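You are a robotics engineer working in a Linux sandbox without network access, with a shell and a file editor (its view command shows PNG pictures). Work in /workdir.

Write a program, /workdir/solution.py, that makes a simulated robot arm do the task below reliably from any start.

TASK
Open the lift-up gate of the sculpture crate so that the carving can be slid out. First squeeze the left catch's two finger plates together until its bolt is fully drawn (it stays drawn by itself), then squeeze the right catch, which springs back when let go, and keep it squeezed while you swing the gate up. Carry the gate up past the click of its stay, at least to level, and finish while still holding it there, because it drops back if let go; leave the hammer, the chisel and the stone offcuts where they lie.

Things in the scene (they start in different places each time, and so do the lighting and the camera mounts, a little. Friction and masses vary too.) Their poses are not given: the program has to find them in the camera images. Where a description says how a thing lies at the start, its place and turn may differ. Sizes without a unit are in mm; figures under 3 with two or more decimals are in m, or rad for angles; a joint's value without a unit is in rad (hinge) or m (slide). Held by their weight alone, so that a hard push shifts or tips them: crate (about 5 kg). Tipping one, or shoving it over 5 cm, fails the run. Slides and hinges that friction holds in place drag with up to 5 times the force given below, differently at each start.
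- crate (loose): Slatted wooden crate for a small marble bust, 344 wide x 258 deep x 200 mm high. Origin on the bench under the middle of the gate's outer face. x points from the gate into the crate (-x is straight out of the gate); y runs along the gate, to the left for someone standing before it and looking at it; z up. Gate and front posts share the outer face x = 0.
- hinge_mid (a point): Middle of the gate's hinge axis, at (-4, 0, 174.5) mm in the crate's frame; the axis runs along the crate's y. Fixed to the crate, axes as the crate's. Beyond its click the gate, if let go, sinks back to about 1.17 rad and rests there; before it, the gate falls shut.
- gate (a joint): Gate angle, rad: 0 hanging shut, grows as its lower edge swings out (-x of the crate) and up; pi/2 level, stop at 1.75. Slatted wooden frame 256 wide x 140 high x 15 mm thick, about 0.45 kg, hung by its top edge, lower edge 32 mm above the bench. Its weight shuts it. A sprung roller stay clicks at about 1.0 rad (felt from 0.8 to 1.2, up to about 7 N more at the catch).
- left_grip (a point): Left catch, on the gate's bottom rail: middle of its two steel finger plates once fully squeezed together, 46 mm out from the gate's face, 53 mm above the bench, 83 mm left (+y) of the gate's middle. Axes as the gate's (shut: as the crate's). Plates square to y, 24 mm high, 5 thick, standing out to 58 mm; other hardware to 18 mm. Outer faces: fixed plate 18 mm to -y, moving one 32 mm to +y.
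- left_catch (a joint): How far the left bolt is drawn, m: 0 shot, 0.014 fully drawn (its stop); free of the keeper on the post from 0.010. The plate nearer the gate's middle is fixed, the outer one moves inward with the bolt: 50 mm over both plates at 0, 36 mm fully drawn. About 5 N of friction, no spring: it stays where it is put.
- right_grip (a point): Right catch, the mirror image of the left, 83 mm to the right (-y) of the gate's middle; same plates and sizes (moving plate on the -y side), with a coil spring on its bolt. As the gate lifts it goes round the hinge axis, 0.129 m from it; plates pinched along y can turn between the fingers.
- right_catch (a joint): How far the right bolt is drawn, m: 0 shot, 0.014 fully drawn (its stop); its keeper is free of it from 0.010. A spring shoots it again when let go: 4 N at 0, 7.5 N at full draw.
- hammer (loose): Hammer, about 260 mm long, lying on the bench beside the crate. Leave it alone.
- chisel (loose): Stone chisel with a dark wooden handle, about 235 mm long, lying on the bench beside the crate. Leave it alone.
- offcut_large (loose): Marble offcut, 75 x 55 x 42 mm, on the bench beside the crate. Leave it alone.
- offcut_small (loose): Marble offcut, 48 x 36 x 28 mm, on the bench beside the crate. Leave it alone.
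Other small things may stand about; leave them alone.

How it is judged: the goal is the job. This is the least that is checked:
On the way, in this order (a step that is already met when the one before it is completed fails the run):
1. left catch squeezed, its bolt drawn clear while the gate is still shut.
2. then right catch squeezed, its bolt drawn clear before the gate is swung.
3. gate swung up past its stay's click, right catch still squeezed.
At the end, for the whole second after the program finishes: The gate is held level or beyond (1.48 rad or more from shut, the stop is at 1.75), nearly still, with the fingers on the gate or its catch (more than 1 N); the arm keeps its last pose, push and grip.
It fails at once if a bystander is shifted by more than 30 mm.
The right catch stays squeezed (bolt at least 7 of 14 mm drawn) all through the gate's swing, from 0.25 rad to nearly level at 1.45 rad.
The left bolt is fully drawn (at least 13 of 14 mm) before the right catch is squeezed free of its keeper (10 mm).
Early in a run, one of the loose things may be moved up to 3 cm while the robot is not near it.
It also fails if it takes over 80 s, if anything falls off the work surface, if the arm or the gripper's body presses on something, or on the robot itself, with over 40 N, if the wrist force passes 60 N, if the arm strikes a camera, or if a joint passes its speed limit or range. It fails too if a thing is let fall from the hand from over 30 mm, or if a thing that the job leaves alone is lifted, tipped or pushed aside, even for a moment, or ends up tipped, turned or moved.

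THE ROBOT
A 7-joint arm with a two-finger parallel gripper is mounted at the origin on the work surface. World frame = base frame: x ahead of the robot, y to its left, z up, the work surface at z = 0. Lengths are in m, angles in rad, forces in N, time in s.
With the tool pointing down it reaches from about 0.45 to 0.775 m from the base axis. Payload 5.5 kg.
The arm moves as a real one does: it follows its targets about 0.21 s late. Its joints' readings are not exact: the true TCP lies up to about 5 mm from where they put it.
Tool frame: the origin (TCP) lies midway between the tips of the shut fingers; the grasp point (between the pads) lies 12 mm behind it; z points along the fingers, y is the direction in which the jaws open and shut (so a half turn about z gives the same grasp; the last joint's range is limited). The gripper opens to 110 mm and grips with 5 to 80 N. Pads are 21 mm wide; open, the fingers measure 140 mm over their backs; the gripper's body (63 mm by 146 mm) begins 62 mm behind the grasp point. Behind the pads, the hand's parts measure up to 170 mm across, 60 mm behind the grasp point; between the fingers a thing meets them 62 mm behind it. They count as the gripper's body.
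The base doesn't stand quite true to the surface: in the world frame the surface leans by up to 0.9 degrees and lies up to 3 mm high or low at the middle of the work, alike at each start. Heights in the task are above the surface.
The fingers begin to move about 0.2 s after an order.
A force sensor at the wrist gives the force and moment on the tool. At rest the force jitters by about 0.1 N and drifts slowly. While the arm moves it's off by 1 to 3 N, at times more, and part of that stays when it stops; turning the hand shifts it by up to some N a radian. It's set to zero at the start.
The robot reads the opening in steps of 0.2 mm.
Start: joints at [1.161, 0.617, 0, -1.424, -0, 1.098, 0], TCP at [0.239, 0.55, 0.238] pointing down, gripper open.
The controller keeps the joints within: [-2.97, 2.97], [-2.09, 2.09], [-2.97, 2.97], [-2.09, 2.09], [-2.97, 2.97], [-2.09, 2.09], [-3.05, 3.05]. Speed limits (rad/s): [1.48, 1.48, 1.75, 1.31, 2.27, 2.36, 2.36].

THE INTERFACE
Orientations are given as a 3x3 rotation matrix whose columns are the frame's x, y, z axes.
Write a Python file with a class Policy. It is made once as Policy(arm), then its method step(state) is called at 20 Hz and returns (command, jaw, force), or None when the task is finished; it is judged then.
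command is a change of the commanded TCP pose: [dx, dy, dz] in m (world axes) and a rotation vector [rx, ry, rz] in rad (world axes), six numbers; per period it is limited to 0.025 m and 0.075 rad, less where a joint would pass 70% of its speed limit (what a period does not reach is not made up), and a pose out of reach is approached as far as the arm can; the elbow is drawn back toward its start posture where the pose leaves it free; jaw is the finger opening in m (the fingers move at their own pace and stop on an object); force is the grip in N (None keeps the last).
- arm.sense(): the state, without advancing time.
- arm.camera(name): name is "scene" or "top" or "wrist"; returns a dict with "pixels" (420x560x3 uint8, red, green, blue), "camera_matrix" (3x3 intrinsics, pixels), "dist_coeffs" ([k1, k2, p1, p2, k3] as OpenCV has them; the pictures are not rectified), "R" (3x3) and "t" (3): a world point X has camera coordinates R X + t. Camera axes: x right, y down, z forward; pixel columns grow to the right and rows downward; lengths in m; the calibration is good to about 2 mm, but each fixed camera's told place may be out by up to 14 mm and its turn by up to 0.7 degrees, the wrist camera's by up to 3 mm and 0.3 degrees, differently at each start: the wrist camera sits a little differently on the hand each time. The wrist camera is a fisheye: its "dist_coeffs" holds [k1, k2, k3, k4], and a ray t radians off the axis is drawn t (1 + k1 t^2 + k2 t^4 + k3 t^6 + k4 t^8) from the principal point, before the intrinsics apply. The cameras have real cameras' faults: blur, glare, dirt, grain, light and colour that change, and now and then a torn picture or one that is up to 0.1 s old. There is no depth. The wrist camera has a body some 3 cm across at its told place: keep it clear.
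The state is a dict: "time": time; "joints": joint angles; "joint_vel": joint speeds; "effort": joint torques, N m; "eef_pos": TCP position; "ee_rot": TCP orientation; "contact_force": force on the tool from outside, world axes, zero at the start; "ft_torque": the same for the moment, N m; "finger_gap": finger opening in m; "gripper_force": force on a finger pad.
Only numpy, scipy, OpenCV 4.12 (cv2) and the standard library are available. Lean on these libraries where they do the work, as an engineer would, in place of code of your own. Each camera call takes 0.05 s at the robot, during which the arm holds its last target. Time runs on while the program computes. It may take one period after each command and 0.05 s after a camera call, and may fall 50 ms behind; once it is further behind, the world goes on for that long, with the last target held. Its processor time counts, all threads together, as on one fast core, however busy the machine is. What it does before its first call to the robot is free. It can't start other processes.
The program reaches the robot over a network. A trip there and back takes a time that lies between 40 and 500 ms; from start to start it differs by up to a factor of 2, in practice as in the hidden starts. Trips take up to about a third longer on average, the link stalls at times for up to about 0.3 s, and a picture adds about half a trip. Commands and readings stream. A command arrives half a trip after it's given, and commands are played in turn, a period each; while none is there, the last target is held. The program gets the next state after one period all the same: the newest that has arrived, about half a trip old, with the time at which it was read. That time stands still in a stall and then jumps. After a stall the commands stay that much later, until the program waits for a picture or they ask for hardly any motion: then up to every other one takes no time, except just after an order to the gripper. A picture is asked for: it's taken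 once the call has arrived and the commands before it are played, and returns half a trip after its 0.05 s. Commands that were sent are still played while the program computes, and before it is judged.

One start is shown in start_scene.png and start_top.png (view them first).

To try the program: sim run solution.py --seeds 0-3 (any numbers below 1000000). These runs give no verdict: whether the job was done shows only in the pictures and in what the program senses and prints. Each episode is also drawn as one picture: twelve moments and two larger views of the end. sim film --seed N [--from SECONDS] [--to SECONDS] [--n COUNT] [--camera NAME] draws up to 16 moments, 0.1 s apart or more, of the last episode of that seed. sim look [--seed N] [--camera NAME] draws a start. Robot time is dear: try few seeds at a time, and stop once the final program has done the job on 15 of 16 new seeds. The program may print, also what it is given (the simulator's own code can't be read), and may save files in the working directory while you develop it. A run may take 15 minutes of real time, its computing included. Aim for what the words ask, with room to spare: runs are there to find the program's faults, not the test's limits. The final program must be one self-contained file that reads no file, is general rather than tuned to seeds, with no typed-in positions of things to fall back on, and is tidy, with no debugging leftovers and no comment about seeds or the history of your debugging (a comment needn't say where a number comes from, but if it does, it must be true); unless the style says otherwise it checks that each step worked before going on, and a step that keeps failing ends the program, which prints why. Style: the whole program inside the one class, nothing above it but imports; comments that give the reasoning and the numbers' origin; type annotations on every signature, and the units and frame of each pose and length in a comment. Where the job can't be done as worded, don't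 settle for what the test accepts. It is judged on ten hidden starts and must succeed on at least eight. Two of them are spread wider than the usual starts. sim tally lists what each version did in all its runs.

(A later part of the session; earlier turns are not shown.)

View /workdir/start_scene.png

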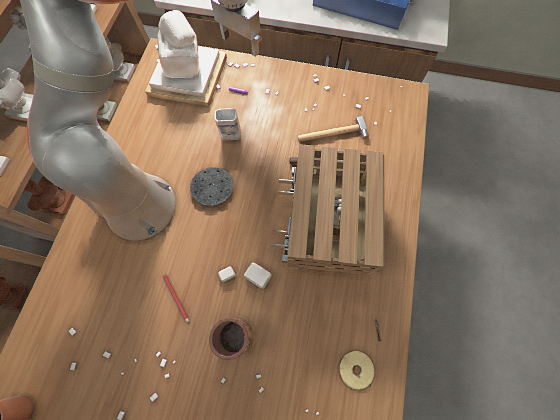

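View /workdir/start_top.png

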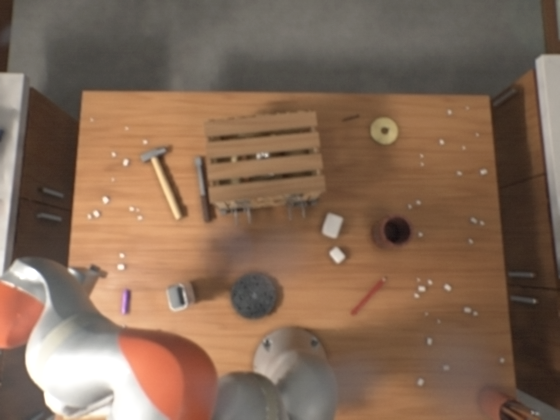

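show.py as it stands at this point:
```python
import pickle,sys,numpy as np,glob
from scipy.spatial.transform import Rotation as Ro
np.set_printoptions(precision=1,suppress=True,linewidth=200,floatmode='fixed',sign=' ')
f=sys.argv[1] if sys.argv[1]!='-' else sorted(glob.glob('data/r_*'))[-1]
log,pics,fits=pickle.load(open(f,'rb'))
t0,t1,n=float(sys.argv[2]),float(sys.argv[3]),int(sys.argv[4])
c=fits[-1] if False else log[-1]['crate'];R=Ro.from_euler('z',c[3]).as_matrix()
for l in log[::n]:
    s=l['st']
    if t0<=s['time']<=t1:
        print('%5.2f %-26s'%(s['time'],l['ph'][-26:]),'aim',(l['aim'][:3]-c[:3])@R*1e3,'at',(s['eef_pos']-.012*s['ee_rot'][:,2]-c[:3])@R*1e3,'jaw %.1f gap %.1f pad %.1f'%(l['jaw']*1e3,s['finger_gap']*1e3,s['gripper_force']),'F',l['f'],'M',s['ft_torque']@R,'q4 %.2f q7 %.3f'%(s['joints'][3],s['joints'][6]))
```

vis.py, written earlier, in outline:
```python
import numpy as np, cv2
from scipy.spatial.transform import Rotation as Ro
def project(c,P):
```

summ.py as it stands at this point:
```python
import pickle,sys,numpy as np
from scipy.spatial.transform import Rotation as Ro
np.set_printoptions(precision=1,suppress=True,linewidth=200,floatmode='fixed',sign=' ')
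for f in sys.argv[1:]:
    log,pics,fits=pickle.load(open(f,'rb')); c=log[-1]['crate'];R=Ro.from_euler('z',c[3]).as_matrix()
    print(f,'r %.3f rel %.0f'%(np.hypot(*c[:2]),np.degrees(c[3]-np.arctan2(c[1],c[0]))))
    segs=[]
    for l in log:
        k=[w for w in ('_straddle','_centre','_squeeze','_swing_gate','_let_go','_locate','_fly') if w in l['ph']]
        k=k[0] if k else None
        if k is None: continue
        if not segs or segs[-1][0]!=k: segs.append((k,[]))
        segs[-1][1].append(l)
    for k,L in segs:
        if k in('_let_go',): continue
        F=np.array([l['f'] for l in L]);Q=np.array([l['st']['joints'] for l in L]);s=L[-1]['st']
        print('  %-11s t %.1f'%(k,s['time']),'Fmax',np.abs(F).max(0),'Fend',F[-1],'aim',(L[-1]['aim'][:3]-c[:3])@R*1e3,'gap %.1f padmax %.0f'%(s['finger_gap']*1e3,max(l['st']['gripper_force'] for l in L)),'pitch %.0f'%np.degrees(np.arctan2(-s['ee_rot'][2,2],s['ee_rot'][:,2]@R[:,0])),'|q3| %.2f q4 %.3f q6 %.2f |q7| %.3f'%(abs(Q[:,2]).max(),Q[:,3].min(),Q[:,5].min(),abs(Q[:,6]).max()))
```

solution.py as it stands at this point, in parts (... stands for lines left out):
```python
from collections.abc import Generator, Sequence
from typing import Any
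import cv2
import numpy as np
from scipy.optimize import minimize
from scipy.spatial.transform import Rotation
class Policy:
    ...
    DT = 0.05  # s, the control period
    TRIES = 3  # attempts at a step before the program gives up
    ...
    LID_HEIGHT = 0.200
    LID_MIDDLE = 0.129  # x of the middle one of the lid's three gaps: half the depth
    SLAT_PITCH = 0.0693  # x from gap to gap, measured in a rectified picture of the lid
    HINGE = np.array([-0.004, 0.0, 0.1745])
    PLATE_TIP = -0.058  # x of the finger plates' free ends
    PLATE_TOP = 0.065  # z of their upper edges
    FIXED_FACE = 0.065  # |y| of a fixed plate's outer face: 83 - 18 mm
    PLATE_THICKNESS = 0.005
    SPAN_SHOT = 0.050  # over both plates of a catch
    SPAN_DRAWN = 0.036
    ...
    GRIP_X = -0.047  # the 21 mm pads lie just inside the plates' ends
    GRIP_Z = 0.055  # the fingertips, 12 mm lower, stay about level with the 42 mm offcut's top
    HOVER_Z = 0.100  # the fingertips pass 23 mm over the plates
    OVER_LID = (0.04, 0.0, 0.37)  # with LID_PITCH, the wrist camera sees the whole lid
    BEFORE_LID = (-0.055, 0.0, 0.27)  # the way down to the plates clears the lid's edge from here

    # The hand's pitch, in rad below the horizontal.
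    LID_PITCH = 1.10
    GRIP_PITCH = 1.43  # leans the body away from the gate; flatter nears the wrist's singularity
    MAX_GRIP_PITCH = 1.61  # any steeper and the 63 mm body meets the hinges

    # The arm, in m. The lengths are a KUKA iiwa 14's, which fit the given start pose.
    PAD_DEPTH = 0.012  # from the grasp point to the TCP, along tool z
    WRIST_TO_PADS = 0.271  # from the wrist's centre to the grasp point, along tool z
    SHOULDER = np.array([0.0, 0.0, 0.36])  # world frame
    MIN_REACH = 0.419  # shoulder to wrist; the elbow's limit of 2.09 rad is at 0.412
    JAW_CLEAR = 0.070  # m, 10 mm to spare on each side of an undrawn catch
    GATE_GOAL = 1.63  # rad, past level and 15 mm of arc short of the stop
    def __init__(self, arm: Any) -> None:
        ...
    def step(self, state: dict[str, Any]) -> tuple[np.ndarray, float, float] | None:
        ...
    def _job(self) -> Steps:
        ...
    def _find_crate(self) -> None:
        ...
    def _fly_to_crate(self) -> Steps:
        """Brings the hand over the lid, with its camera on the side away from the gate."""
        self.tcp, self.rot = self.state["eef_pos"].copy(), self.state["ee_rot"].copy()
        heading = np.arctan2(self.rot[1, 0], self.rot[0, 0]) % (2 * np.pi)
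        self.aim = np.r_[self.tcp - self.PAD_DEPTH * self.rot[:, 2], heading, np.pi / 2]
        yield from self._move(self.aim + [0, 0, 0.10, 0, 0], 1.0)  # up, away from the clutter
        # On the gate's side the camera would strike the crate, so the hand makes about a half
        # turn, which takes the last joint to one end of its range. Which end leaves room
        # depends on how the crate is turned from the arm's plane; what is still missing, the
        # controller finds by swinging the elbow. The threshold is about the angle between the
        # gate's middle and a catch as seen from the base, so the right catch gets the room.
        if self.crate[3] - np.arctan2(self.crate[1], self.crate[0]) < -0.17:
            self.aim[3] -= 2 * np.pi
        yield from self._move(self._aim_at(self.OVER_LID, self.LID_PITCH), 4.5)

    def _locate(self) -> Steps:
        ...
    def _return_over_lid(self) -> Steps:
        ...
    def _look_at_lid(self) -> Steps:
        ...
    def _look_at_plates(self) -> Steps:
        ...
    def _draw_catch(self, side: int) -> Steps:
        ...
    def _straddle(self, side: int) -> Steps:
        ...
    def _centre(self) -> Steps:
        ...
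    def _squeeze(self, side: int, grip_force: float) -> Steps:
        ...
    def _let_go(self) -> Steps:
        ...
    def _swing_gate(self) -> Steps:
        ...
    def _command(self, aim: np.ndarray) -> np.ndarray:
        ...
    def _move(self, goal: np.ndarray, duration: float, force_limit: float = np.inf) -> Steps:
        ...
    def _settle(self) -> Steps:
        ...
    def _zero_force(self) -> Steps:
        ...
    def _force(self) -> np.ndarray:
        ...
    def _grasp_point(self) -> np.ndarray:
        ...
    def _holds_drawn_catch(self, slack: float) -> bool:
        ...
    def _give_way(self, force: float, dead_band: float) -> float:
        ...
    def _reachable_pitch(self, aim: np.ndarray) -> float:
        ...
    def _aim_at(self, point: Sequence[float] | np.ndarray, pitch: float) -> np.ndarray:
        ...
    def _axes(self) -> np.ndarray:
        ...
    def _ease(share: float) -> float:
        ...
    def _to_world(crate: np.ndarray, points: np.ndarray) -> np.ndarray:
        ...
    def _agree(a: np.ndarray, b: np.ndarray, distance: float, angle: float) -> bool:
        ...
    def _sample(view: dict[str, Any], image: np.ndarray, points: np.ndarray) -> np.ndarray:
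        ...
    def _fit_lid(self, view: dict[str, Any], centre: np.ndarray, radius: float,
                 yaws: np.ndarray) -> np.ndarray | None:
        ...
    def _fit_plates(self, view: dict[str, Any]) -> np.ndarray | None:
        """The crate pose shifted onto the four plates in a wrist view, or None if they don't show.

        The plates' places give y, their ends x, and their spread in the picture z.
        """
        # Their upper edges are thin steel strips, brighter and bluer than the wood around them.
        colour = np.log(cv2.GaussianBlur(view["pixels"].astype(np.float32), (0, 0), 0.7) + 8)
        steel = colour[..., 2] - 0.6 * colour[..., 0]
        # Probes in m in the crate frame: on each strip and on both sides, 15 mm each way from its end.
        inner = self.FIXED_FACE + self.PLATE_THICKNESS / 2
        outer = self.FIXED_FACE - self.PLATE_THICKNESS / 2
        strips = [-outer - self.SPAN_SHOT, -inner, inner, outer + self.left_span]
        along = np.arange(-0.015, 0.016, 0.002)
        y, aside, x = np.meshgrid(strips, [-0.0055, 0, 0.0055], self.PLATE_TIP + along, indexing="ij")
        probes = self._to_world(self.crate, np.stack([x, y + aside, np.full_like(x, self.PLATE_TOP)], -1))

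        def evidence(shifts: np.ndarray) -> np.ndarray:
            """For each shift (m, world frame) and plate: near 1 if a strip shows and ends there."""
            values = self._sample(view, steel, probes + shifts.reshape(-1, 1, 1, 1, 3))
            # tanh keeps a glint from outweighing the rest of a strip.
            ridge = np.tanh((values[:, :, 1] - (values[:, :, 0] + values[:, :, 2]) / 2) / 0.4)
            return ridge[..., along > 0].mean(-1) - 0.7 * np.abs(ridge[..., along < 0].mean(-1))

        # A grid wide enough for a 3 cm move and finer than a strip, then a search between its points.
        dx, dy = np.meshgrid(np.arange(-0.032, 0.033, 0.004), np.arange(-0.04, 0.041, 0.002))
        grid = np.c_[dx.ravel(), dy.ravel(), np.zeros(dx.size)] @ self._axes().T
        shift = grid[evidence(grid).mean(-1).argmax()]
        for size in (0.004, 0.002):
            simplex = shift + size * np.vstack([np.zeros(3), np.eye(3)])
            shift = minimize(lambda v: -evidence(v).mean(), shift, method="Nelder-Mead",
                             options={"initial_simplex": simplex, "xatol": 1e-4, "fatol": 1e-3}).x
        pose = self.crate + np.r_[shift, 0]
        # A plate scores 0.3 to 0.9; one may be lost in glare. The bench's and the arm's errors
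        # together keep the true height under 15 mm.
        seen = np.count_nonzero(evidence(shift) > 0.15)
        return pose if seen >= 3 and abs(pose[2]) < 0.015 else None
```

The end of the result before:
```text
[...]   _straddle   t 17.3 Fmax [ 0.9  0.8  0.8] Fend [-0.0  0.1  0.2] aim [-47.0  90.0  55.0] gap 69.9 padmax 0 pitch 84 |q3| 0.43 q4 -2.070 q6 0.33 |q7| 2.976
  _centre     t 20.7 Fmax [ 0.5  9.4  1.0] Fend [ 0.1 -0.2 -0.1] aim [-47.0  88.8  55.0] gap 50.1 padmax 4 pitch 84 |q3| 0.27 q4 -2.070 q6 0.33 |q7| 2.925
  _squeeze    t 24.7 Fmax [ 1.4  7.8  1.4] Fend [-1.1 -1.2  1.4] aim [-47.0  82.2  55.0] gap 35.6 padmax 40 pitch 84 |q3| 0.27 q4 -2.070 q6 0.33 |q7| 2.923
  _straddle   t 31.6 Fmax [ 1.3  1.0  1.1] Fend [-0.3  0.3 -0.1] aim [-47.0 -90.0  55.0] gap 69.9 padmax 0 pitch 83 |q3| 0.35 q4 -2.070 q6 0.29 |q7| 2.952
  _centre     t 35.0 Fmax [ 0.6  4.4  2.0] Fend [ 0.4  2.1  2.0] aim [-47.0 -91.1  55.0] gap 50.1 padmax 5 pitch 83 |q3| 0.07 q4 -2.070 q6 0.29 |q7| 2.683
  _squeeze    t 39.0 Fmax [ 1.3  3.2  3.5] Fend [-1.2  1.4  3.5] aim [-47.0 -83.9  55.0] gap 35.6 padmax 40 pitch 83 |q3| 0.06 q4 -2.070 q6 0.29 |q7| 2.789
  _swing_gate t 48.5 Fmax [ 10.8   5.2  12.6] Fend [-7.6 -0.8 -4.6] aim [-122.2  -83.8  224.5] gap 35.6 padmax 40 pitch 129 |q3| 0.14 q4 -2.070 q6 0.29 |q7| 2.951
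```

```bash
cd /workdir; python3 show.py data/r_26123_483_012.pkl 39 50 5 | cut -c1-6,34-; cat > gate.py <<'E'
# dev check: gate angle at the end, from the left catch's plates and the gate's edge in the wrist picture
import pickle,sys,cv2,numpy as np
from vis import project
from scipy.spatial.transform import Rotation as Ro
T=[]
for f in sys.argv[1:]:
    log,pics,fits=pickle.load(open(f,'rb')); c=log[-1]['crate']; v=pics[-3][2]; H=np.array([-.004,0,.1745])
    k=3;im=cv2.resize(v['pixels'][...,::-1],None,fx=k,fy=k,interpolation=cv2.INTER_CUBIC)
    im=np.clip(im*(120/im[600:850,650:1450].mean()),0,255).astype(np.uint8)
    for th,col in ((1.48,(0,0,255)),(1.63,(0,255,0))):
        def W(P): return Ro.from_euler('z',c[3]).apply(Ro.from_euler('y',th).apply(np.array(P)-H)+H)+c[:3]
        for P in ([[-.058,.065,.041],[-.058,.065,.065]],[[-.058,.101,.041],[-.058,.101,.065]],[[0,.128,.06],[0,.128,.032],[0,.11,.032]]):
            cv2.polylines(im,[((project(v,W(P))+.5)*k).astype(np.int32)],False,col,1)
    T.append(im[600:900,680:1480])
if len(T)%2: T.append(0*T[0])
cv2.imwrite('o.png',np.vstack([np.hstack(T[i:i+2]) for i in range(0,len(T),2)]))
E
python3 gate.py data/r_*
```

View /workdir/o.png

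View /workdir/pics/film_13_21.png

```text
39.10 aim [-47.1 -83.9  55.0] at [-47.0 -83.9  55.0] jaw 30.0 gap 35.6 pad 40.0 F [-1.2  1.4  3.5] M [ 0.2  0.1 -0.5] q4 -2.07 q7 2.790
39.35 aim [-47.9 -83.9  55.3] at [-47.0 -83.9  55.0] jaw 30.0 gap 35.8 pad 28.0 F [-0.9  0.5  2.7] M [ 0.1  0.1 -0.3] q4 -2.07 q7 2.792
39.60 aim [-49.5 -83.9  55.9] at [-47.3 -83.9  55.1] jaw 30.0 gap 35.8 pad 28.0 F [-0.6  0.2  1.8] M [-0.0  0.1 -0.3] q4 -2.07 q7 2.794
39.85 aim [-51.8 -83.9  56.9] at [-48.4 -83.9  55.5] jaw 30.0 gap 35.8 pad 28.0 F [ 0.5  0.8  1.0] M [ 0.1  0.1 -0.3] q4 -2.07 q7 2.797
40.10 aim [-54.9 -83.9  58.2] at [-50.2 -83.9  56.2] jaw 30.0 gap 35.8 pad 28.0 F [ 2.2  0.5 -1.0] M [ 0.1  0.1 -0.4] q4 -2.07 q7 2.803
40.35 aim [-58.6 -83.9  59.8] at [-52.8 -83.9  57.2] jaw 30.0 gap 35.8 pad 28.0 F [ 3.0  0.5 -2.0] M [ 0.3  0.0 -0.4] q4 -2.07 q7 2.808
40.60 aim [-62.8 -83.9  61.9] at [-56.1 -83.9  58.7] jaw 30.0 gap 35.8 pad 28.0 F [ 3.0  1.4 -2.2] M [ 0.4  0.0 -0.4] q4 -2.07 q7 2.813
40.85 aim [-67.5 -83.9  64.5] at [-60.0 -83.8  60.5] jaw 30.0 gap 35.8 pad 28.0 F [ 3.1  1.4 -2.8] M [ 0.5  0.0 -0.4] q4 -2.07 q7 2.820
41.10 aim [-72.6 -83.9  67.6] at [-64.4 -83.8  62.7] jaw 30.0 gap 35.8 pad 28.0 F [ 3.3  2.4 -3.0] M [ 0.6  0.0 -0.4] q4 -2.07 q7 2.826
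41.35 aim [-77.9 -83.9  71.2] at [-69.3 -83.8  65.4] jaw 30.0 gap 35.8 pad 28.0 F [ 2.8  2.9 -3.9] M [ 0.7  0.0 -0.4] q4 -2.07 q7 2.833
41.60 aim [-83.4 -83.9  75.3] at [-74.4 -83.7  68.7] jaw 30.0 gap 35.8 pad 28.0 F [ 2.3  3.0 -4.9] M [ 0.8  0.0 -0.4] q4 -2.07 q7 2.840
41.85 aim [-88.9 -83.9  80.1] at [-79.9 -83.7  72.4] jaw 30.0 gap 35.8 pad 28.0 F [ 1.9  3.5 -5.5] M [ 0.9  0.1 -0.4] q4 -2.07 q7 2.847
42.10 aim [-94.4 -83.9  85.3] at [-85.4 -83.6  76.8] jaw 30.0 gap 35.8 pad 28.0 F [ 1.4  4.1 -5.9] M [ 1.0  0.1 -0.4] q4 -2.07 q7 2.853
42.34 aim [-99.8 -83.9  91.1] at [-90.8 -83.6  81.5] jaw 30.0 gap 35.8 pad 28.0 F [ 1.2  4.6 -6.4] M [ 0.9  0.1 -0.4] q4 -2.07 q7 2.859
42.59 aim [-105.0  -83.8   97.5] at [-96.3 -83.6  86.9] jaw 30.0 gap 35.8 pad 28.0 F [ 0.0  4.0 -6.8] M [ 0.8  0.1 -0.4] q4 -2.07 q7 2.865
42.85 aim [-109.9  -83.8  104.3] at [-101.9  -83.6   93.1] jaw 30.0 gap 35.8 pad 28.0 F [ 0.4  3.2 -7.0] M [ 0.8  0.2 -0.4] q4 -2.07 q7 2.872
43.10 aim [-114.3  -83.8  111.5] at [-107.0  -83.6   99.6] jaw 30.0 gap 35.8 pad 28.0 F [-0.6  3.5 -7.2] M [ 0.7  0.2 -0.4] q4 -2.07 q7 2.877
43.35 aim [-118.4  -83.8  119.1] at [-111.7  -83.6  106.5] jaw 30.0 gap 35.8 pad 28.0 F [-0.9  2.8 -7.2] M [ 0.6  0.2 -0.5] q4 -2.06 q7 2.885
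43.59 aim [-121.9  -83.8  127.0] at [-116.0  -83.6  113.5] jaw 30.0 gap 35.8 pad 28.0 F [-2.1  2.7 -8.0] M [ 0.5  0.2 -0.5] q4 -2.03 q7 2.898
43.85 aim [-124.9  -83.8  135.0] at [-120.1  -83.6  121.4] jaw 30.0 gap 35.8 pad 28.0 F [-5.1  2.0 -6.7] M [ 0.3  0.2 -0.4] q4 -1.99 q7 2.914
44.10 aim [-127.3  -83.8  143.2] at [-123.3  -83.7  129.3] jaw 30.0 gap 35.8 pad 28.0 F [ -5.4  -0.1 -12.6] M [-0.2 -0.6 -0.2] q4 -1.94 q7 2.927
44.35 aim [-129.2  -83.8  151.4] at [-126.2  -83.8  137.4] jaw 30.0 gap 35.8 pad 28.0 F [-7.7 -0.5 -8.3] M [-0.1 -0.4 -0.2] q4 -1.89 q7 2.937
44.60 aim [-130.6  -83.8  159.5] at [-128.6  -83.8  145.7] jaw 30.0 gap 35.8 pad 28.0 F [-8.5 -0.1 -4.8] M [-0.1 -0.1 -0.2] q4 -1.84 q7 2.944
44.85 aim [-131.4  -83.8  167.4] at [-130.3  -83.8  153.9] jaw 30.0 gap 35.8 pad 28.0 F [-10.8  -0.2  -2.4] M [-0.1  0.2 -0.1] q4 -1.80 q7 2.948
45.10 aim [-131.7  -83.8  175.1] at [-131.5  -83.8  162.0] jaw 30.0 gap 35.6 pad 28.0 F [-9.6 -1.4 -4.3] M [-0.2  0.3 -0.1] q4 -1.77 q7 2.950
45.35 aim [-131.6  -83.8  182.5] at [-132.1  -83.8  169.9] jaw 30.0 gap 35.6 pad 28.0 F [-8.1 -0.4 -6.7] M [-0.0 -0.1 -0.3] q4 -1.75 q7 2.951
45.60 aim [-131.0  -83.8  189.4] at [-132.2  -83.8  177.5] jaw 30.0 gap 35.6 pad 28.0 F [-7.9 -0.5 -6.8] M [ 0.0 -0.2 -0.4] q4 -1.75 q7 2.951
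45.85 aim [-130.1  -83.8  195.9] at [-131.9  -83.8  184.7] jaw 30.0 gap 35.6 pad 28.0 F [-6.8  0.3 -6.6] M [ 0.0 -0.2 -0.4] q4 -1.74 q7 2.950
46.10 aim [-129.0  -83.8  201.8] at [-131.2  -83.8  191.5] jaw 30.0 gap 35.6 pad 28.0 F [-7.6  0.3 -5.8] M [ 0.0 -0.1 -0.4] q4 -1.73 q7 2.950
46.35 aim [-127.8  -83.8  207.1] at [-130.2  -83.8  197.7] jaw 30.0 gap 35.6 pad 28.0 F [-7.3 -0.7 -5.7] M [-0.1 -0.1 -0.3] q4 -1.72 q7 2.949
46.59 aim [-126.5  -83.8  211.8] at [-129.2  -83.8  203.3] jaw 30.0 gap 35.6 pad 28.0 F [-7.9 -0.7 -5.4] M [-0.1 -0.0 -0.3] q4 -1.72 q7 2.949
46.85 aim [-125.3  -83.8  215.8] at [-127.9  -83.8  208.6] jaw 30.0 gap 35.6 pad 28.0 F [-8.5 -0.6 -5.2] M [-0.1  0.0 -0.3] q4 -1.71 q7 2.949
47.10 aim [-124.2  -83.8  219.1] at [-126.6  -83.8  213.0] jaw 30.0 gap 35.6 pad 28.0 F [-8.5 -0.5 -4.6] M [-0.1  0.1 -0.3] q4 -1.70 q7 2.948
47.35 aim [-123.2  -83.8  221.6] at [-125.5  -83.8  216.8] jaw 30.0 gap 35.6 pad 28.0 F [-8.7 -0.4 -4.6] M [-0.1  0.1 -0.3] q4 -1.69 q7 2.948
47.60 aim [-122.6  -83.8  223.4] at [-124.4  -83.8  219.8] jaw 30.0 gap 35.6 pad 28.0 F [-8.6 -0.6 -4.4] M [-0.1  0.1 -0.3] q4 -1.69 q7 2.948
47.85 aim [-122.3  -83.8  224.4] at [-123.6  -83.8  222.1] jaw 30.0 gap 35.6 pad 28.0 F [-8.3 -0.6 -4.5] M [-0.1  0.1 -0.3] q4 -1.68 q7 2.948
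48.10 aim [-122.2  -83.8  224.5] at [-123.0  -83.8  223.6] jaw 30.0 gap 35.6 pad 28.0 F [-8.2 -0.6 -4.8] M [-0.1  0.0 -0.3] q4 -1.68 q7 2.948
48.35 aim [-122.2  -83.8  224.5] at [-122.7  -83.8  224.3] jaw 30.0 gap 35.6 pad 28.0 F [-7.6 -0.7 -4.7] M [-0.1 -0.0 -0.3] q4 -1.68 q7 2.948
48.60 aim [-122.2  -83.8  224.5] at [-122.7  -83.8  224.4] jaw 30.0 gap 35.6 pad 28.0 F [-7.6 -0.7 -4.8] M [-0.1 -0.1 -0.3] q4 -1.68 q7 2.948
```

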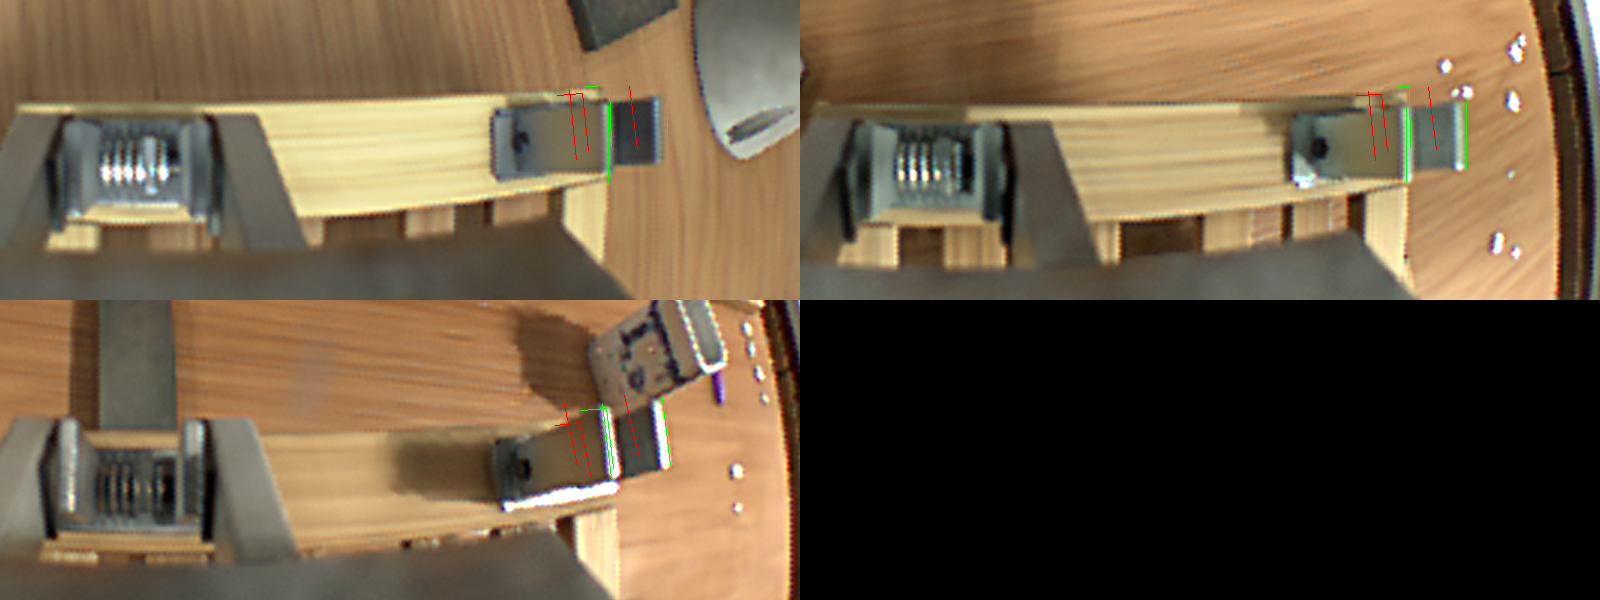

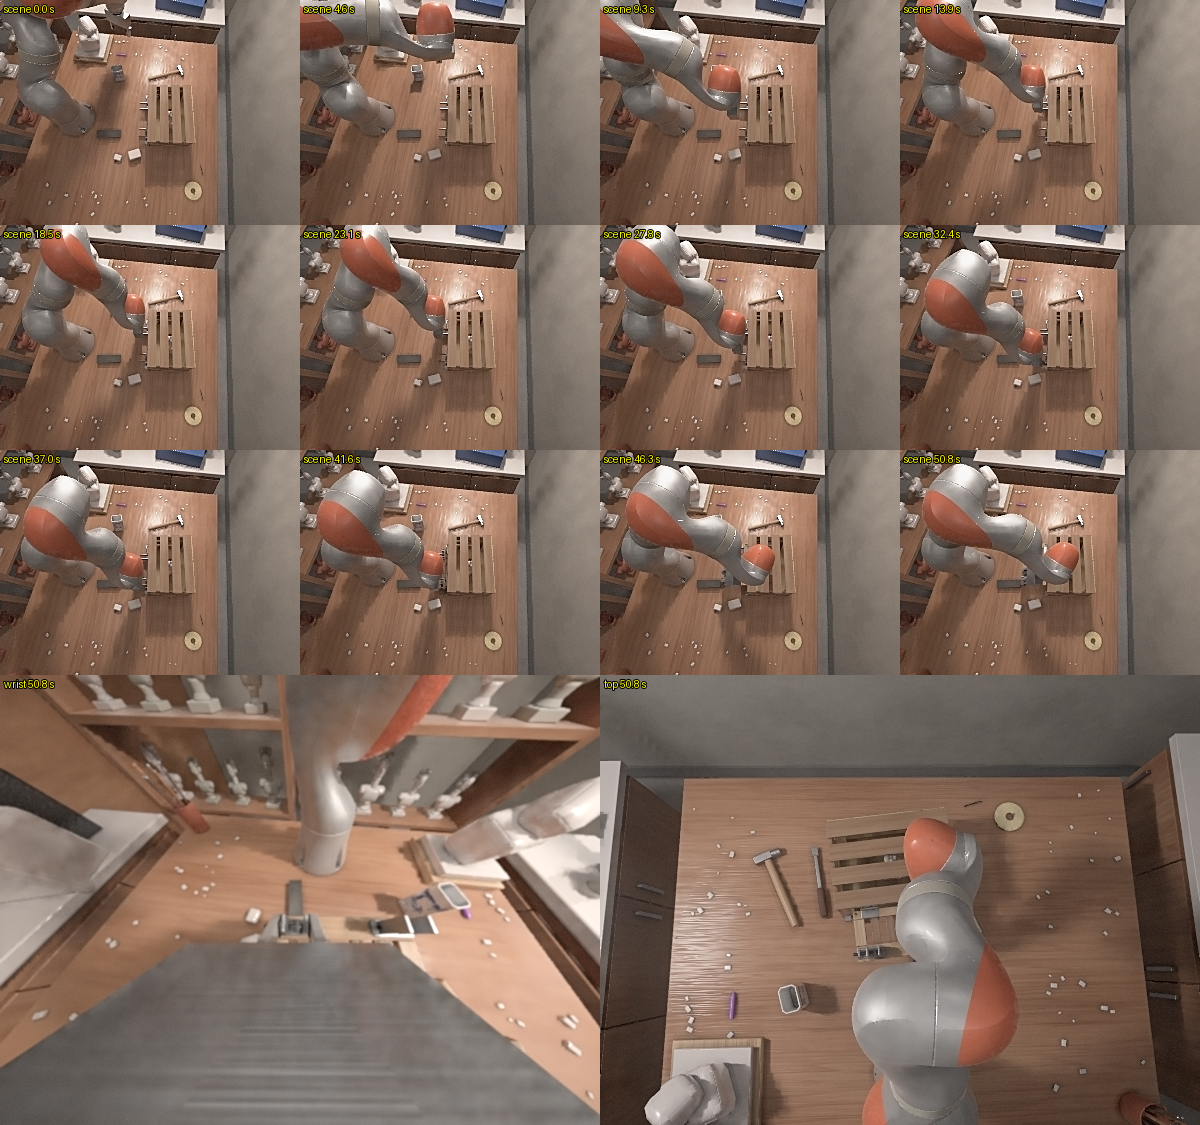

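```bash
cd /workdir; mv data/r_* old/; cat solution.py devtail.py > devA.py; cat >> devA.py <<'E'
_B2=Policy
class Policy(_B2):
    n=0; m=0
    def _look_at_lid(s):
        yield from super()._look_at_lid()
        s.n+=1
        if s.n==1: s.crate=s.crate+np.r_[s._axes()@[.018,.024,0],0]; print('INJECT stale lid pose')
    def _fit_plates(s,v):
        s.m+=1
        if s.m==3: v={**v,'pixels':np.random.default_rng(0).integers(60,120,v['pixels'].shape).astype(np.uint8)}; print('INJECT noise picture')
        return super()._fit_plates(v)
    def _locate(s):
        yield from super()._locate()
        s.crate=s.crate+np.r_[s._axes()@[.003,.005,.003],.02]; print('INJECT pose error')
E
cat solution.py devtail.py > devB.py; cat >> devB.py <<'E'
_B2=Policy
class Policy(_B2):
    n=0
    def _squeeze(s,side,f):
        s.n+=1
        if s.n==1: f=5.; print('INJECT weak squeeze')
        yield from super()._squeeze(side,f)
E
sim run devA.py --seeds 9; sim run devB.py --seeds 4; python3 summ.py data/r_*; python3 gate.py data/r_*
```

View /workdir/o.png

```text
seed 9: ran (62.24 s, 0.07 s of it while the program computed)
  peaks (forces smoothed over 0.04 s; joint_speed as a share of its limit): {'wrist_N': 15.14, 'joint_speed': 0.26}
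  printed:
    lid [0.5385 0.0164 0.     0.8378]
    lid [0.5251 0.013  0.     0.8378]
    lid [0.5247 0.0161 0.     0.8203]
    INJECT stale lid pose
    plates [0.5244 0.0142 0.0025 0.8203]
    plates [0.5246 0.0141 0.0025 0.8203]
    lid [0.5217 0.0168 0.     0.8203]
    INJECT noise picture
    plates None
    plates [0.5255 0.0148 0.0022 0.8203]
    plates [0.5252 0.0149 0.0025 0.8203]
    INJECT pose error
    Done: the gate is held above level by its squeezed right catch.
    q4min -2.070 q7max 2.331 q6 0.36..1.38 gap 0.0358 pad 28.1
    /workdir/data/r_26321_523_084.pkl
seed 9 drawn, picture: /workdir/pics/film_14_9.png
1 run
seed 4: ran (73.78 s, 0.16 s of it while the program computed)
  peaks (forces smoothed over 0.04 s; joint_speed as a share of its limit): {'wrist_N': 15.32, 'joint_speed': 0.38}
  printed:
    lid [0.5261 0.0821 0.     0.1745]
    lid [0.526  0.0815 0.     0.2094]
    lid [0.5388 0.0772 0.     0.2182]
    plates [ 0.5386  0.084  -0.0038  0.2182]
    plates [ 0.5372  0.0829 -0.0029  0.2182]
    INJECT weak squeeze
    lid [0.5396 0.0759 0.     0.2182]
    plates [ 0.5399  0.0797 -0.0029  0.2182]
    plates [ 0.5392  0.08   -0.0027  0.2182]
    Done: the gate is held above level by its squeezed right catch.
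    q4min -2.030 q7max 2.984 q6 0.36..1.41 gap 0.0356 pad 28.0
    /workdir/data/r_26555_539_021.pkl
seed 4 drawn, picture: /workdir/pics/film_15_4.png
1 run
data/r_26321_523_084.pkl r 0.524 rel 46
  _fly        t 6.2 Fmax [ 2.2  1.6  2.1] Fend [-0.3  1.0 -1.3] aim [ 41.1  -9.9 364.7] gap 0.5 padmax 0 pitch 64 |q3| 0.38 q4 -1.694 q6 1.03 |q7| 1.794
  _locate     t 23.2 Fmax [ 1.5  1.9  1.4] Fend [-0.9  1.0 -0.2] aim [-58.8  15.1 159.7] gap 0.5 padmax 0 pitch 82 |q3| 0.35 q4 -1.965 q6 0.62 |q7| 2.131
  _straddle   t 29.0 Fmax [ 1.3  1.6  0.9] Fend [-0.2  0.1 -0.2] aim [-47.0  90.0  55.0] gap 69.9 padmax 0 pitch 87 |q3| 0.07 q4 -2.070 q6 0.39 |q7| 2.331
  _centre     t 31.8 Fmax [ 1.8  9.1  5.2] Fend [-0.1  0.3  0.2] aim [-47.0  85.1  55.0] gap 52.3 padmax 4 pitch 86 |q3| 0.03 q4 -2.070 q6 0.38 |q7| 2.329
  _squeeze    t 36.0 Fmax [ 1.7  9.3  6.3] Fend [ 0.3 -1.5 -6.0] aim [-47.0  78.8  55.0] gap 35.8 padmax 40 pitch 85 |q3| 0.07 q4 -2.070 q6 0.36 |q7| 2.308
  _straddle   t 43.1 Fmax [ 1.1  1.0  1.1] Fend [ 0.2 -0.3 -0.5] aim [-47.0 -90.0  55.0] gap 69.9 padmax 0 pitch 82 |q3| 0.12 q4 -2.070 q6 0.42 |q7| 2.295
  _centre     t 46.0 Fmax [ 1.1  4.9  2.5] Fend [-0.4 -0.0  0.0] aim [-47.0 -94.6  55.0] gap 52.0 padmax 2 pitch 82 |q3| 0.09 q4 -1.689 q6 0.57 |q7| 2.025
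  _squeeze    t 50.0 Fmax [ 1.2  2.5  2.6] Fend [-1.0  1.4 -2.0] aim [-47.0 -87.3  55.0] gap 35.6 padmax 40 pitch 82 |q3| 0.09 q4 -1.696 q6 0.57 |q7| 2.025
  _swing_gate t 59.5 Fmax [  2.9   6.2  16.5] Fend [ 0.3  2.9 -9.4] aim [-120.5  -86.5  224.3] gap 35.8 padmax 40 pitch 118 |q3| 0.19 q4 -1.767 q6 0.57 |q7| 2.330
data/r_26555_539_021.pkl r 0.545 rel 4
  _fly        t 6.1 Fmax [ 2.3  3.0  1.8] Fend [ 0.6 -0.4 -0.5] aim [  27.2    3.8  372.8] gap 0.5 padmax 0 pitch 65 |q3| 0.45 q4 -1.790 q6 0.75 |q7| 2.699
  _locate     t 11.8 Fmax [ 2.5  1.2  1.9] Fend [ 1.4 -0.0  0.1] aim [-56.3  -2.4 157.8] gap 0.5 padmax 0 pitch 82 |q3| 0.47 q4 -1.963 q6 0.58 |q7| 2.937
  _straddle   t 17.4 Fmax [ 1.9  0.9  0.9] Fend [-0.3  0.1 -0.1] aim [-47.8  93.9  54.4] gap 69.9 padmax 0 pitch 82 |q3| 0.32 q4 -1.967 q6 0.36 |q7| 2.971
  _centre     t 20.5 Fmax [ 0.2  3.6  0.1] Fend [-0.1 -3.5 -0.1] aim [-47.8  93.9  54.4] gap 50.1 padmax 2 pitch 82 |q3| 0.23 q4 -1.942 q6 0.36 |q7| 2.938
  _squeeze    t 25.5 Fmax [ 2.5  8.8  3.3] Fend [-2.3  3.0 -3.1] aim [-47.8  89.0  54.4] gap 47.9 padmax 5 pitch 82 |q3| 0.23 q4 -1.944 q6 0.36 |q7| 2.938
  _locate     t 35.2 Fmax [ 1.6  1.3  1.6] Fend [-0.0  0.1 -0.1] aim [-55.8  -3.8 157.8] gap 0.5 padmax 0 pitch 82 |q3| 0.42 q4 -1.961 q6 0.57 |q7| 2.900
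  _straddle   t 40.9 Fmax [ 0.8  0.8  1.1] Fend [ 0.1  0.2 -0.0] aim [-47.0  90.0  55.0] gap 69.9 padmax 0 pitch 82 |q3| 0.28 q4 -1.965 q6 0.36 |q7| 2.984
  _centre     t 44.0 Fmax [ 0.3  1.4  0.2] Fend [ 0.1 -1.4 -0.0] aim [-47.0  90.0  55.0] gap 50.1 padmax 1 pitch 82 |q3| 0.21 q4 -1.941 q6 0.36 |q7| 2.954
  _squeeze    t 48.0 Fmax [ 0.8  3.6  1.0] Fend [-0.3 -1.3  0.8] aim [-47.0  83.1  55.0] gap 35.6 padmax 55 pitch 82 |q3| 0.21 q4 -1.943 q6 0.36 |q7| 2.954
  _straddle   t 54.8 Fmax [ 1.0  0.9  1.4] Fend [-0.3 -0.1  0.1] aim [-47.0 -90.0  55.0] gap 69.9 padmax 0 pitch 82 |q3| 0.26 q4 -1.954 q6 0.38 |q7| 2.961
  _centre     t 58.0 Fmax [ 0.5  0.4  0.3] Fend [ 0.0  0.4  0.3] aim [-47.0 -90.0  55.0] gap 50.1 padmax 4 pitch 82 |q3| 0.04 q4 -1.897 q6 0.37 |q7| 2.775
  _squeeze    t 61.9 Fmax [ 0.6  2.2  1.3] Fend [-0.3 -0.0  0.8] aim [-47.0 -83.0  55.0] gap 35.6 padmax 40 pitch 82 |q3| 0.02 q4 -1.903 q6 0.37 |q7| 2.818
  _swing_gate t 71.5 Fmax [ 12.3   4.0  14.1] Fend [-8.9 -1.5 -6.0] aim [-123.1  -83.0  224.5] gap 35.6 padmax 40 pitch 118 |q3| 0.07 q4 -2.030 q6 0.37 |q7| 2.936
```

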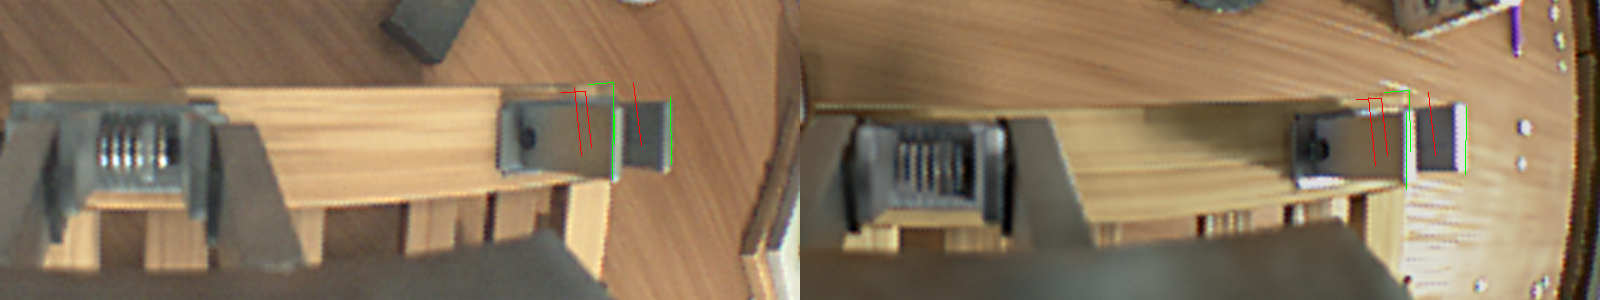

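```bash
cd /workdir; cat > moved.py <<'E'
import pickle,sys,cv2,numpy as np
from vis import project
from solution import Policy
T=[]
for f in sys.argv[1:]:
    log,pics,fits=pickle.load(open(f,'rb')); c=log[-1]['crate']
    a=[p for p in pics if p[0]=='scene']; v0,v1=a[0][2],a[-1][2]
    Y,X=np.meshgrid(np.arange(.33,-.33,-.0012),np.arange(.3,-.22,-.0012))
    uv=project(v0,Policy._to_world(c,np.dstack([X,Y,0*X+.2])))
    g=[cv2.remap(cv2.cvtColor(v['pixels'],cv2.COLOR_RGB2GRAY),uv,None,cv2.INTER_CUBIC) for v in (v0,v1)]
    T.append(np.dstack([g[1],g[1],g[0]]))
while len(T)%3: T.append(0*T[0])
cv2.imwrite('o.png',np.vstack([np.hstack(T[i:i+3]) for i in range(0,len(T),3)]))
E
python3 moved.py old/r_26* data/r_*
```

View /workdir/o.png

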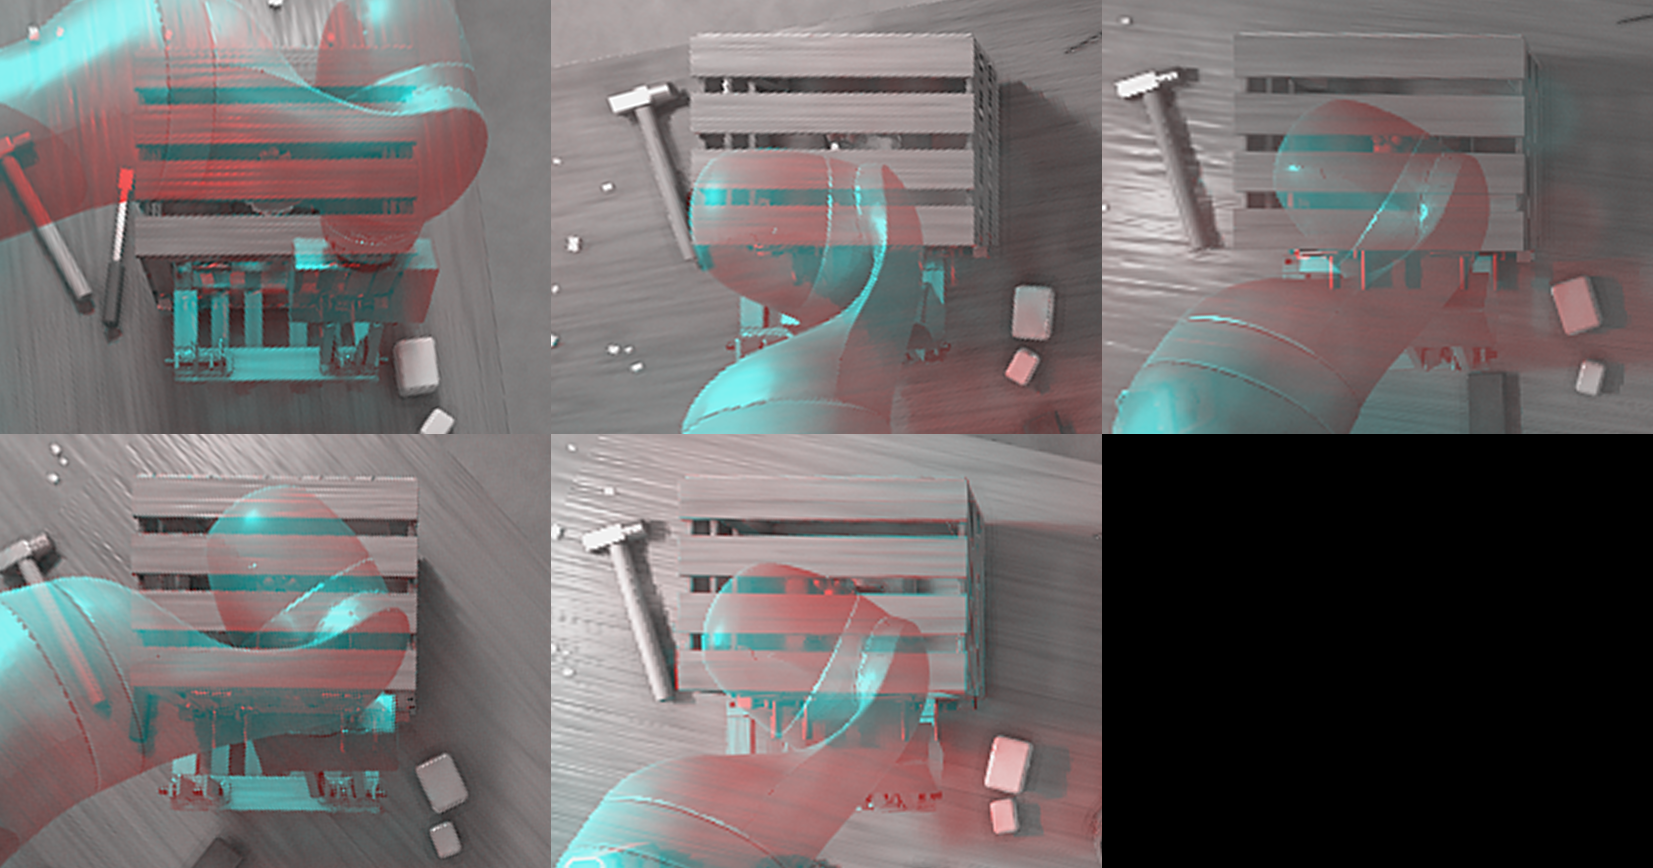

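```bash
cd /workdir; python3 - <<'E'
s=open('solution.py').read()
s=s.replace("""        # controller finds by swinging the elbow. The threshold is about the angle between the
        # gate's middle and a catch as seen from the base, so the right catch gets the room.
""","""        # controller finds by swinging the elbow. The threshold is about the angle between the
        # gate's middle and a catch as seen from the base, so the choice suits the right catch.
""")
s=s.replace("# any steeper and the 63 mm body meets the hinges","# about where the 63 mm thick body would meet the hinges")
s=s.replace("""        # A grid wide enough""",'''        def cost(shift: np.ndarray) -> float:
            """Lowest at the shift (m, world frame) that fits all four plates best."""
            return -float(evidence(shift).mean())

        # A grid wide enough''').replace("minimize(lambda v: -evidence(v).mean(), shift,","minimize(cost, shift,")
open('solution.py','w').write(s)
E
mv data/r_* old/; cat solution.py devtail.py > dev.py; sim run dev.py --seeds 6,59,63; python3 summ.py data/r_*; python3 gate.py data/r_*
```

View /workdir/o.png

```text
seed 6: ran (50.68 s, 0.19 s of it while the program computed)
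  peaks (forces smoothed over 0.04 s; joint_speed as a share of its limit): {'wrist_N': 9.73, 'joint_speed': 0.4}
  printed:
    lid [0.6416 0.1806 0.     0.1745]
    lid [0.653  0.1826 0.     0.1745]
    lid [0.6471 0.1827 0.     0.1658]
    plates [0.6499 0.1809 0.0013 0.1658]
    plates [0.6493 0.1804 0.0029 0.1658]
    Done: the gate is held above level by its squeezed right catch.
    q4min -1.697 q7max 3.021 q6 0.59..1.64 gap 0.0356 pad 28.0
    /workdir/data/r_26763_649_016.pkl
seed 59: ran (50.62 s, 0.23 s of it while the program computed)
  peaks (forces smoothed over 0.04 s; joint_speed as a share of its limit): {'wrist_N': 11.55, 'joint_speed': 0.4}
  printed:
    lid [0.6633 0.1688 0.     0.1745]
    lid [0.6456 0.1579 0.     0.1745]
    lid [0.6655 0.1674 0.     0.1571]
    plates [6.635e-01 1.701e-01 6.000e-04 1.571e-01]
    plates [0.663  0.1701 0.0012 0.1571]
    Done: the gate is held above level by its squeezed right catch.
    q4min -1.660 q7max 3.022 q6 0.61..1.66 gap 0.0356 pad 28.0
    /workdir/data/r_26758_663_015.pkl
seed 63: ran (50.33 s, 0.23 s of it while the program computed)
  peaks (forces smoothed over 0.04 s; joint_speed as a share of its limit): {'wrist_N': 11.77, 'joint_speed': 0.43}
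  printed:
    lid [0.5578 0.1206 0.     0.0698]
    lid [0.5798 0.1375 0.     0.0698]
    lid [0.5718 0.1398 0.     0.0785]
    plates [ 0.5745  0.1418 -0.0007  0.0785]
    plates [ 0.5756  0.1415 -0.001   0.0785]
    Done: the gate is held above level by its squeezed right catch.
    q4min -1.963 q7max 3.038 q6 0.43..1.48 gap 0.0356 pad 28.0
    /workdir/data/r_26754_575_007.pkl
seed 6 drawn, picture: /workdir/pics/film_18_6.png
seed 59 drawn, picture: /workdir/pics/film_18_59.png
seed 63 drawn, picture: /workdir/pics/film_18_63.png
3 run
data/r_26754_575_007.pkl r 0.592 rel -9
  _fly        t 6.1 Fmax [ 2.0  1.5  2.8] Fend [-0.4 -0.1  0.3] aim [ 32.8 -12.4 370.9] gap 0.5 padmax 0 pitch 64 |q3| 0.61 q4 -1.666 q6 0.76 |q7| 2.992
  _locate     t 11.6 Fmax [ 0.9  1.4  1.4] Fend [-0.2  0.1  0.0] aim [-58.3  -1.7 155.9] gap 0.5 padmax 0 pitch 82 |q3| 0.80 q4 -1.828 q6 0.69 |q7| 3.038
  _straddle   t 17.1 Fmax [ 0.8  1.2  0.8] Fend [-0.2 -0.1 -0.2] aim [-47.0  90.0  55.0] gap 69.9 padmax 0 pitch 82 |q3| 0.61 q4 -1.828 q6 0.58 |q7| 3.008
  _centre     t 20.2 Fmax [ 0.2  2.1  0.3] Fend [ 0.0  2.0 -0.3] aim [-47.0  90.0  55.0] gap 50.1 padmax 1 pitch 82 |q3| 0.55 q4 -1.723 q6 0.58 |q7| 2.970
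  _squeeze    t 24.3 Fmax [ 2.4  7.3  2.9] Fend [-2.2 -1.0  2.7] aim [-47.0  83.5  55.0] gap 35.6 padmax 40 pitch 82 |q3| 0.55 q4 -1.731 q6 0.58 |q7| 2.970
  _straddle   t 31.1 Fmax [ 1.0  1.2  0.9] Fend [ 0.3 -0.1 -0.3] aim [-47.0 -90.0  55.0] gap 69.9 padmax 0 pitch 82 |q3| 0.62 q4 -1.833 q6 0.43 |q7| 2.982
  _centre     t 34.6 Fmax [ 0.4  6.7  1.8] Fend [-0.2 -1.4  1.4] aim [-47.0 -89.3  55.0] gap 50.1 padmax 4 pitch 82 |q3| 0.21 q4 -1.829 q6 0.43 |q7| 2.900
  _squeeze    t 38.6 Fmax [ 0.7  3.0  1.4] Fend [-0.4  1.2  0.6] aim [-47.0 -82.4  55.0] gap 35.6 padmax 40 pitch 82 |q3| 0.19 q4 -1.829 q6 0.43 |q7| 2.915
  _swing_gate t 48.1 Fmax [ 10.8   2.9  10.9] Fend [-7.5 -1.9 -5.4] aim [-122.3  -82.4  224.4] gap 35.6 padmax 40 pitch 118 |q3| 0.34 q4 -1.963 q6 0.43 |q7| 3.006
data/r_26758_663_015.pkl r 0.685 rel -5
  _fly        t 6.2 Fmax [ 2.4  2.9  1.8] Fend [-0.7 -1.5 -0.8] aim [ 30.2  -4.6 369.1] gap 0.5 padmax 0 pitch 64 |q3| 0.49 q4 -1.424 q6 0.86 |q7| 2.855
  _locate     t 11.7 Fmax [ 2.2  1.4  1.2] Fend [-1.1 -0.7  0.0] aim [-53.2  -3.0 154.1] gap 0.5 padmax 0 pitch 82 |q3| 0.56 q4 -1.511 q6 0.81 |q7| 2.996
  _straddle   t 17.3 Fmax [ 1.6  1.4  1.1] Fend [ 0.2 -0.0 -0.1] aim [-47.0  90.0  55.0] gap 69.9 padmax 0 pitch 82 |q3| 0.54 q4 -1.511 q6 0.72 |q7| 3.022
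  _centre     t 20.4 Fmax [ 0.2  0.4  0.2] Fend [ 0.0 -0.4 -0.1] aim [-47.0  90.0  55.0] gap 50.1 padmax 1 pitch 82 |q3| 0.51 q4 -1.438 q6 0.72 |q7| 3.002
  _squeeze    t 24.3 Fmax [ 0.4  2.6  0.5] Fend [-0.1 -1.3  0.3] aim [-47.0  83.0  55.0] gap 35.6 padmax 40 pitch 82 |q3| 0.51 q4 -1.444 q6 0.71 |q7| 3.002
  _straddle   t 31.2 Fmax [ 1.0  1.0  0.8] Fend [-0.1 -0.2 -0.0] aim [-47.0 -90.0  55.0] gap 69.9 padmax 0 pitch 82 |q3| 0.55 q4 -1.512 q6 0.62 |q7| 2.999
  _centre     t 34.8 Fmax [ 0.3  2.2  1.4] Fend [-0.1 -0.2  1.1] aim [-47.0 -89.8  55.0] gap 50.1 padmax 2 pitch 82 |q3| 0.23 q4 -1.507 q6 0.61 |q7| 2.898
  _squeeze    t 38.8 Fmax [ 1.0  1.8  1.4] Fend [-0.8  1.3  0.8] aim [-47.0 -82.7  55.0] gap 35.6 padmax 40 pitch 82 |q3| 0.20 q4 -1.508 q6 0.61 |q7| 2.912
  _swing_gate t 48.3 Fmax [ 10.5   5.2  11.0] Fend [-7.3 -2.5 -4.4] aim [-122.1  -82.9  224.5] gap 35.6 padmax 40 pitch 118 |q3| 0.29 q4 -1.660 q6 0.61 |q7| 2.993
data/r_26763_649_016.pkl r 0.674 rel -6
  _fly        t 6.0 Fmax [ 2.0  2.7  1.8] Fend [-1.1 -0.8  0.4] aim [  37.9    1.7  367.9] gap 0.5 padmax 0 pitch 65 |q3| 0.48 q4 -1.424 q6 0.87 |q7| 2.804
  _locate     t 11.6 Fmax [ 2.1  1.3  1.5] Fend [-1.0 -0.5  0.2] aim [-57.1   2.5 152.9] gap 0.5 padmax 0 pitch 82 |q3| 0.59 q4 -1.559 q6 0.79 |q7| 3.009
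  _straddle   t 17.2 Fmax [ 2.2  1.8  0.8] Fend [-0.0 -0.1 -0.1] aim [-47.0  90.0  55.0] gap 69.9 padmax 0 pitch 82 |q3| 0.56 q4 -1.559 q6 0.70 |q7| 3.021
  _centre     t 20.7 Fmax [ 0.6  6.8  1.1] Fend [-0.0  0.1  0.3] aim [-47.0  89.2  55.0] gap 50.1 padmax 3 pitch 82 |q3| 0.52 q4 -1.472 q6 0.70 |q7| 2.999
  _squeeze    t 24.6 Fmax [ 0.6  3.4  1.3] Fend [-0.5 -1.0  1.1] aim [-47.0  82.3  55.0] gap 35.6 padmax 40 pitch 82 |q3| 0.52 q4 -1.478 q6 0.70 |q7| 2.997
  _straddle   t 31.4 Fmax [ 1.0  1.4  0.8] Fend [-0.3  0.4  0.3] aim [-47.0 -90.0  55.0] gap 69.9 padmax 0 pitch 82 |q3| 0.57 q4 -1.551 q6 0.60 |q7| 2.997
  _centre     t 35.0 Fmax [ 0.4  4.2  1.4] Fend [-0.2  0.2  1.4] aim [-47.0 -90.6  55.0] gap 50.1 padmax 3 pitch 82 |q3| 0.23 q4 -1.547 q6 0.59 |q7| 2.898
  _squeeze    t 39.0 Fmax [ 0.5  1.8  1.4] Fend [-0.4  1.3  0.7] aim [-47.0 -83.5  55.0] gap 35.6 padmax 40 pitch 82 |q3| 0.20 q4 -1.548 q6 0.59 |q7| 2.912
  _swing_gate t 48.5 Fmax [ 7.2  3.5  9.9] Fend [-6.4 -1.5 -4.6] aim [-121.3  -83.5  224.5] gap 35.6 padmax 40 pitch 118 |q3| 0.30 q4 -1.697 q6 0.59 |q7| 2.995
```

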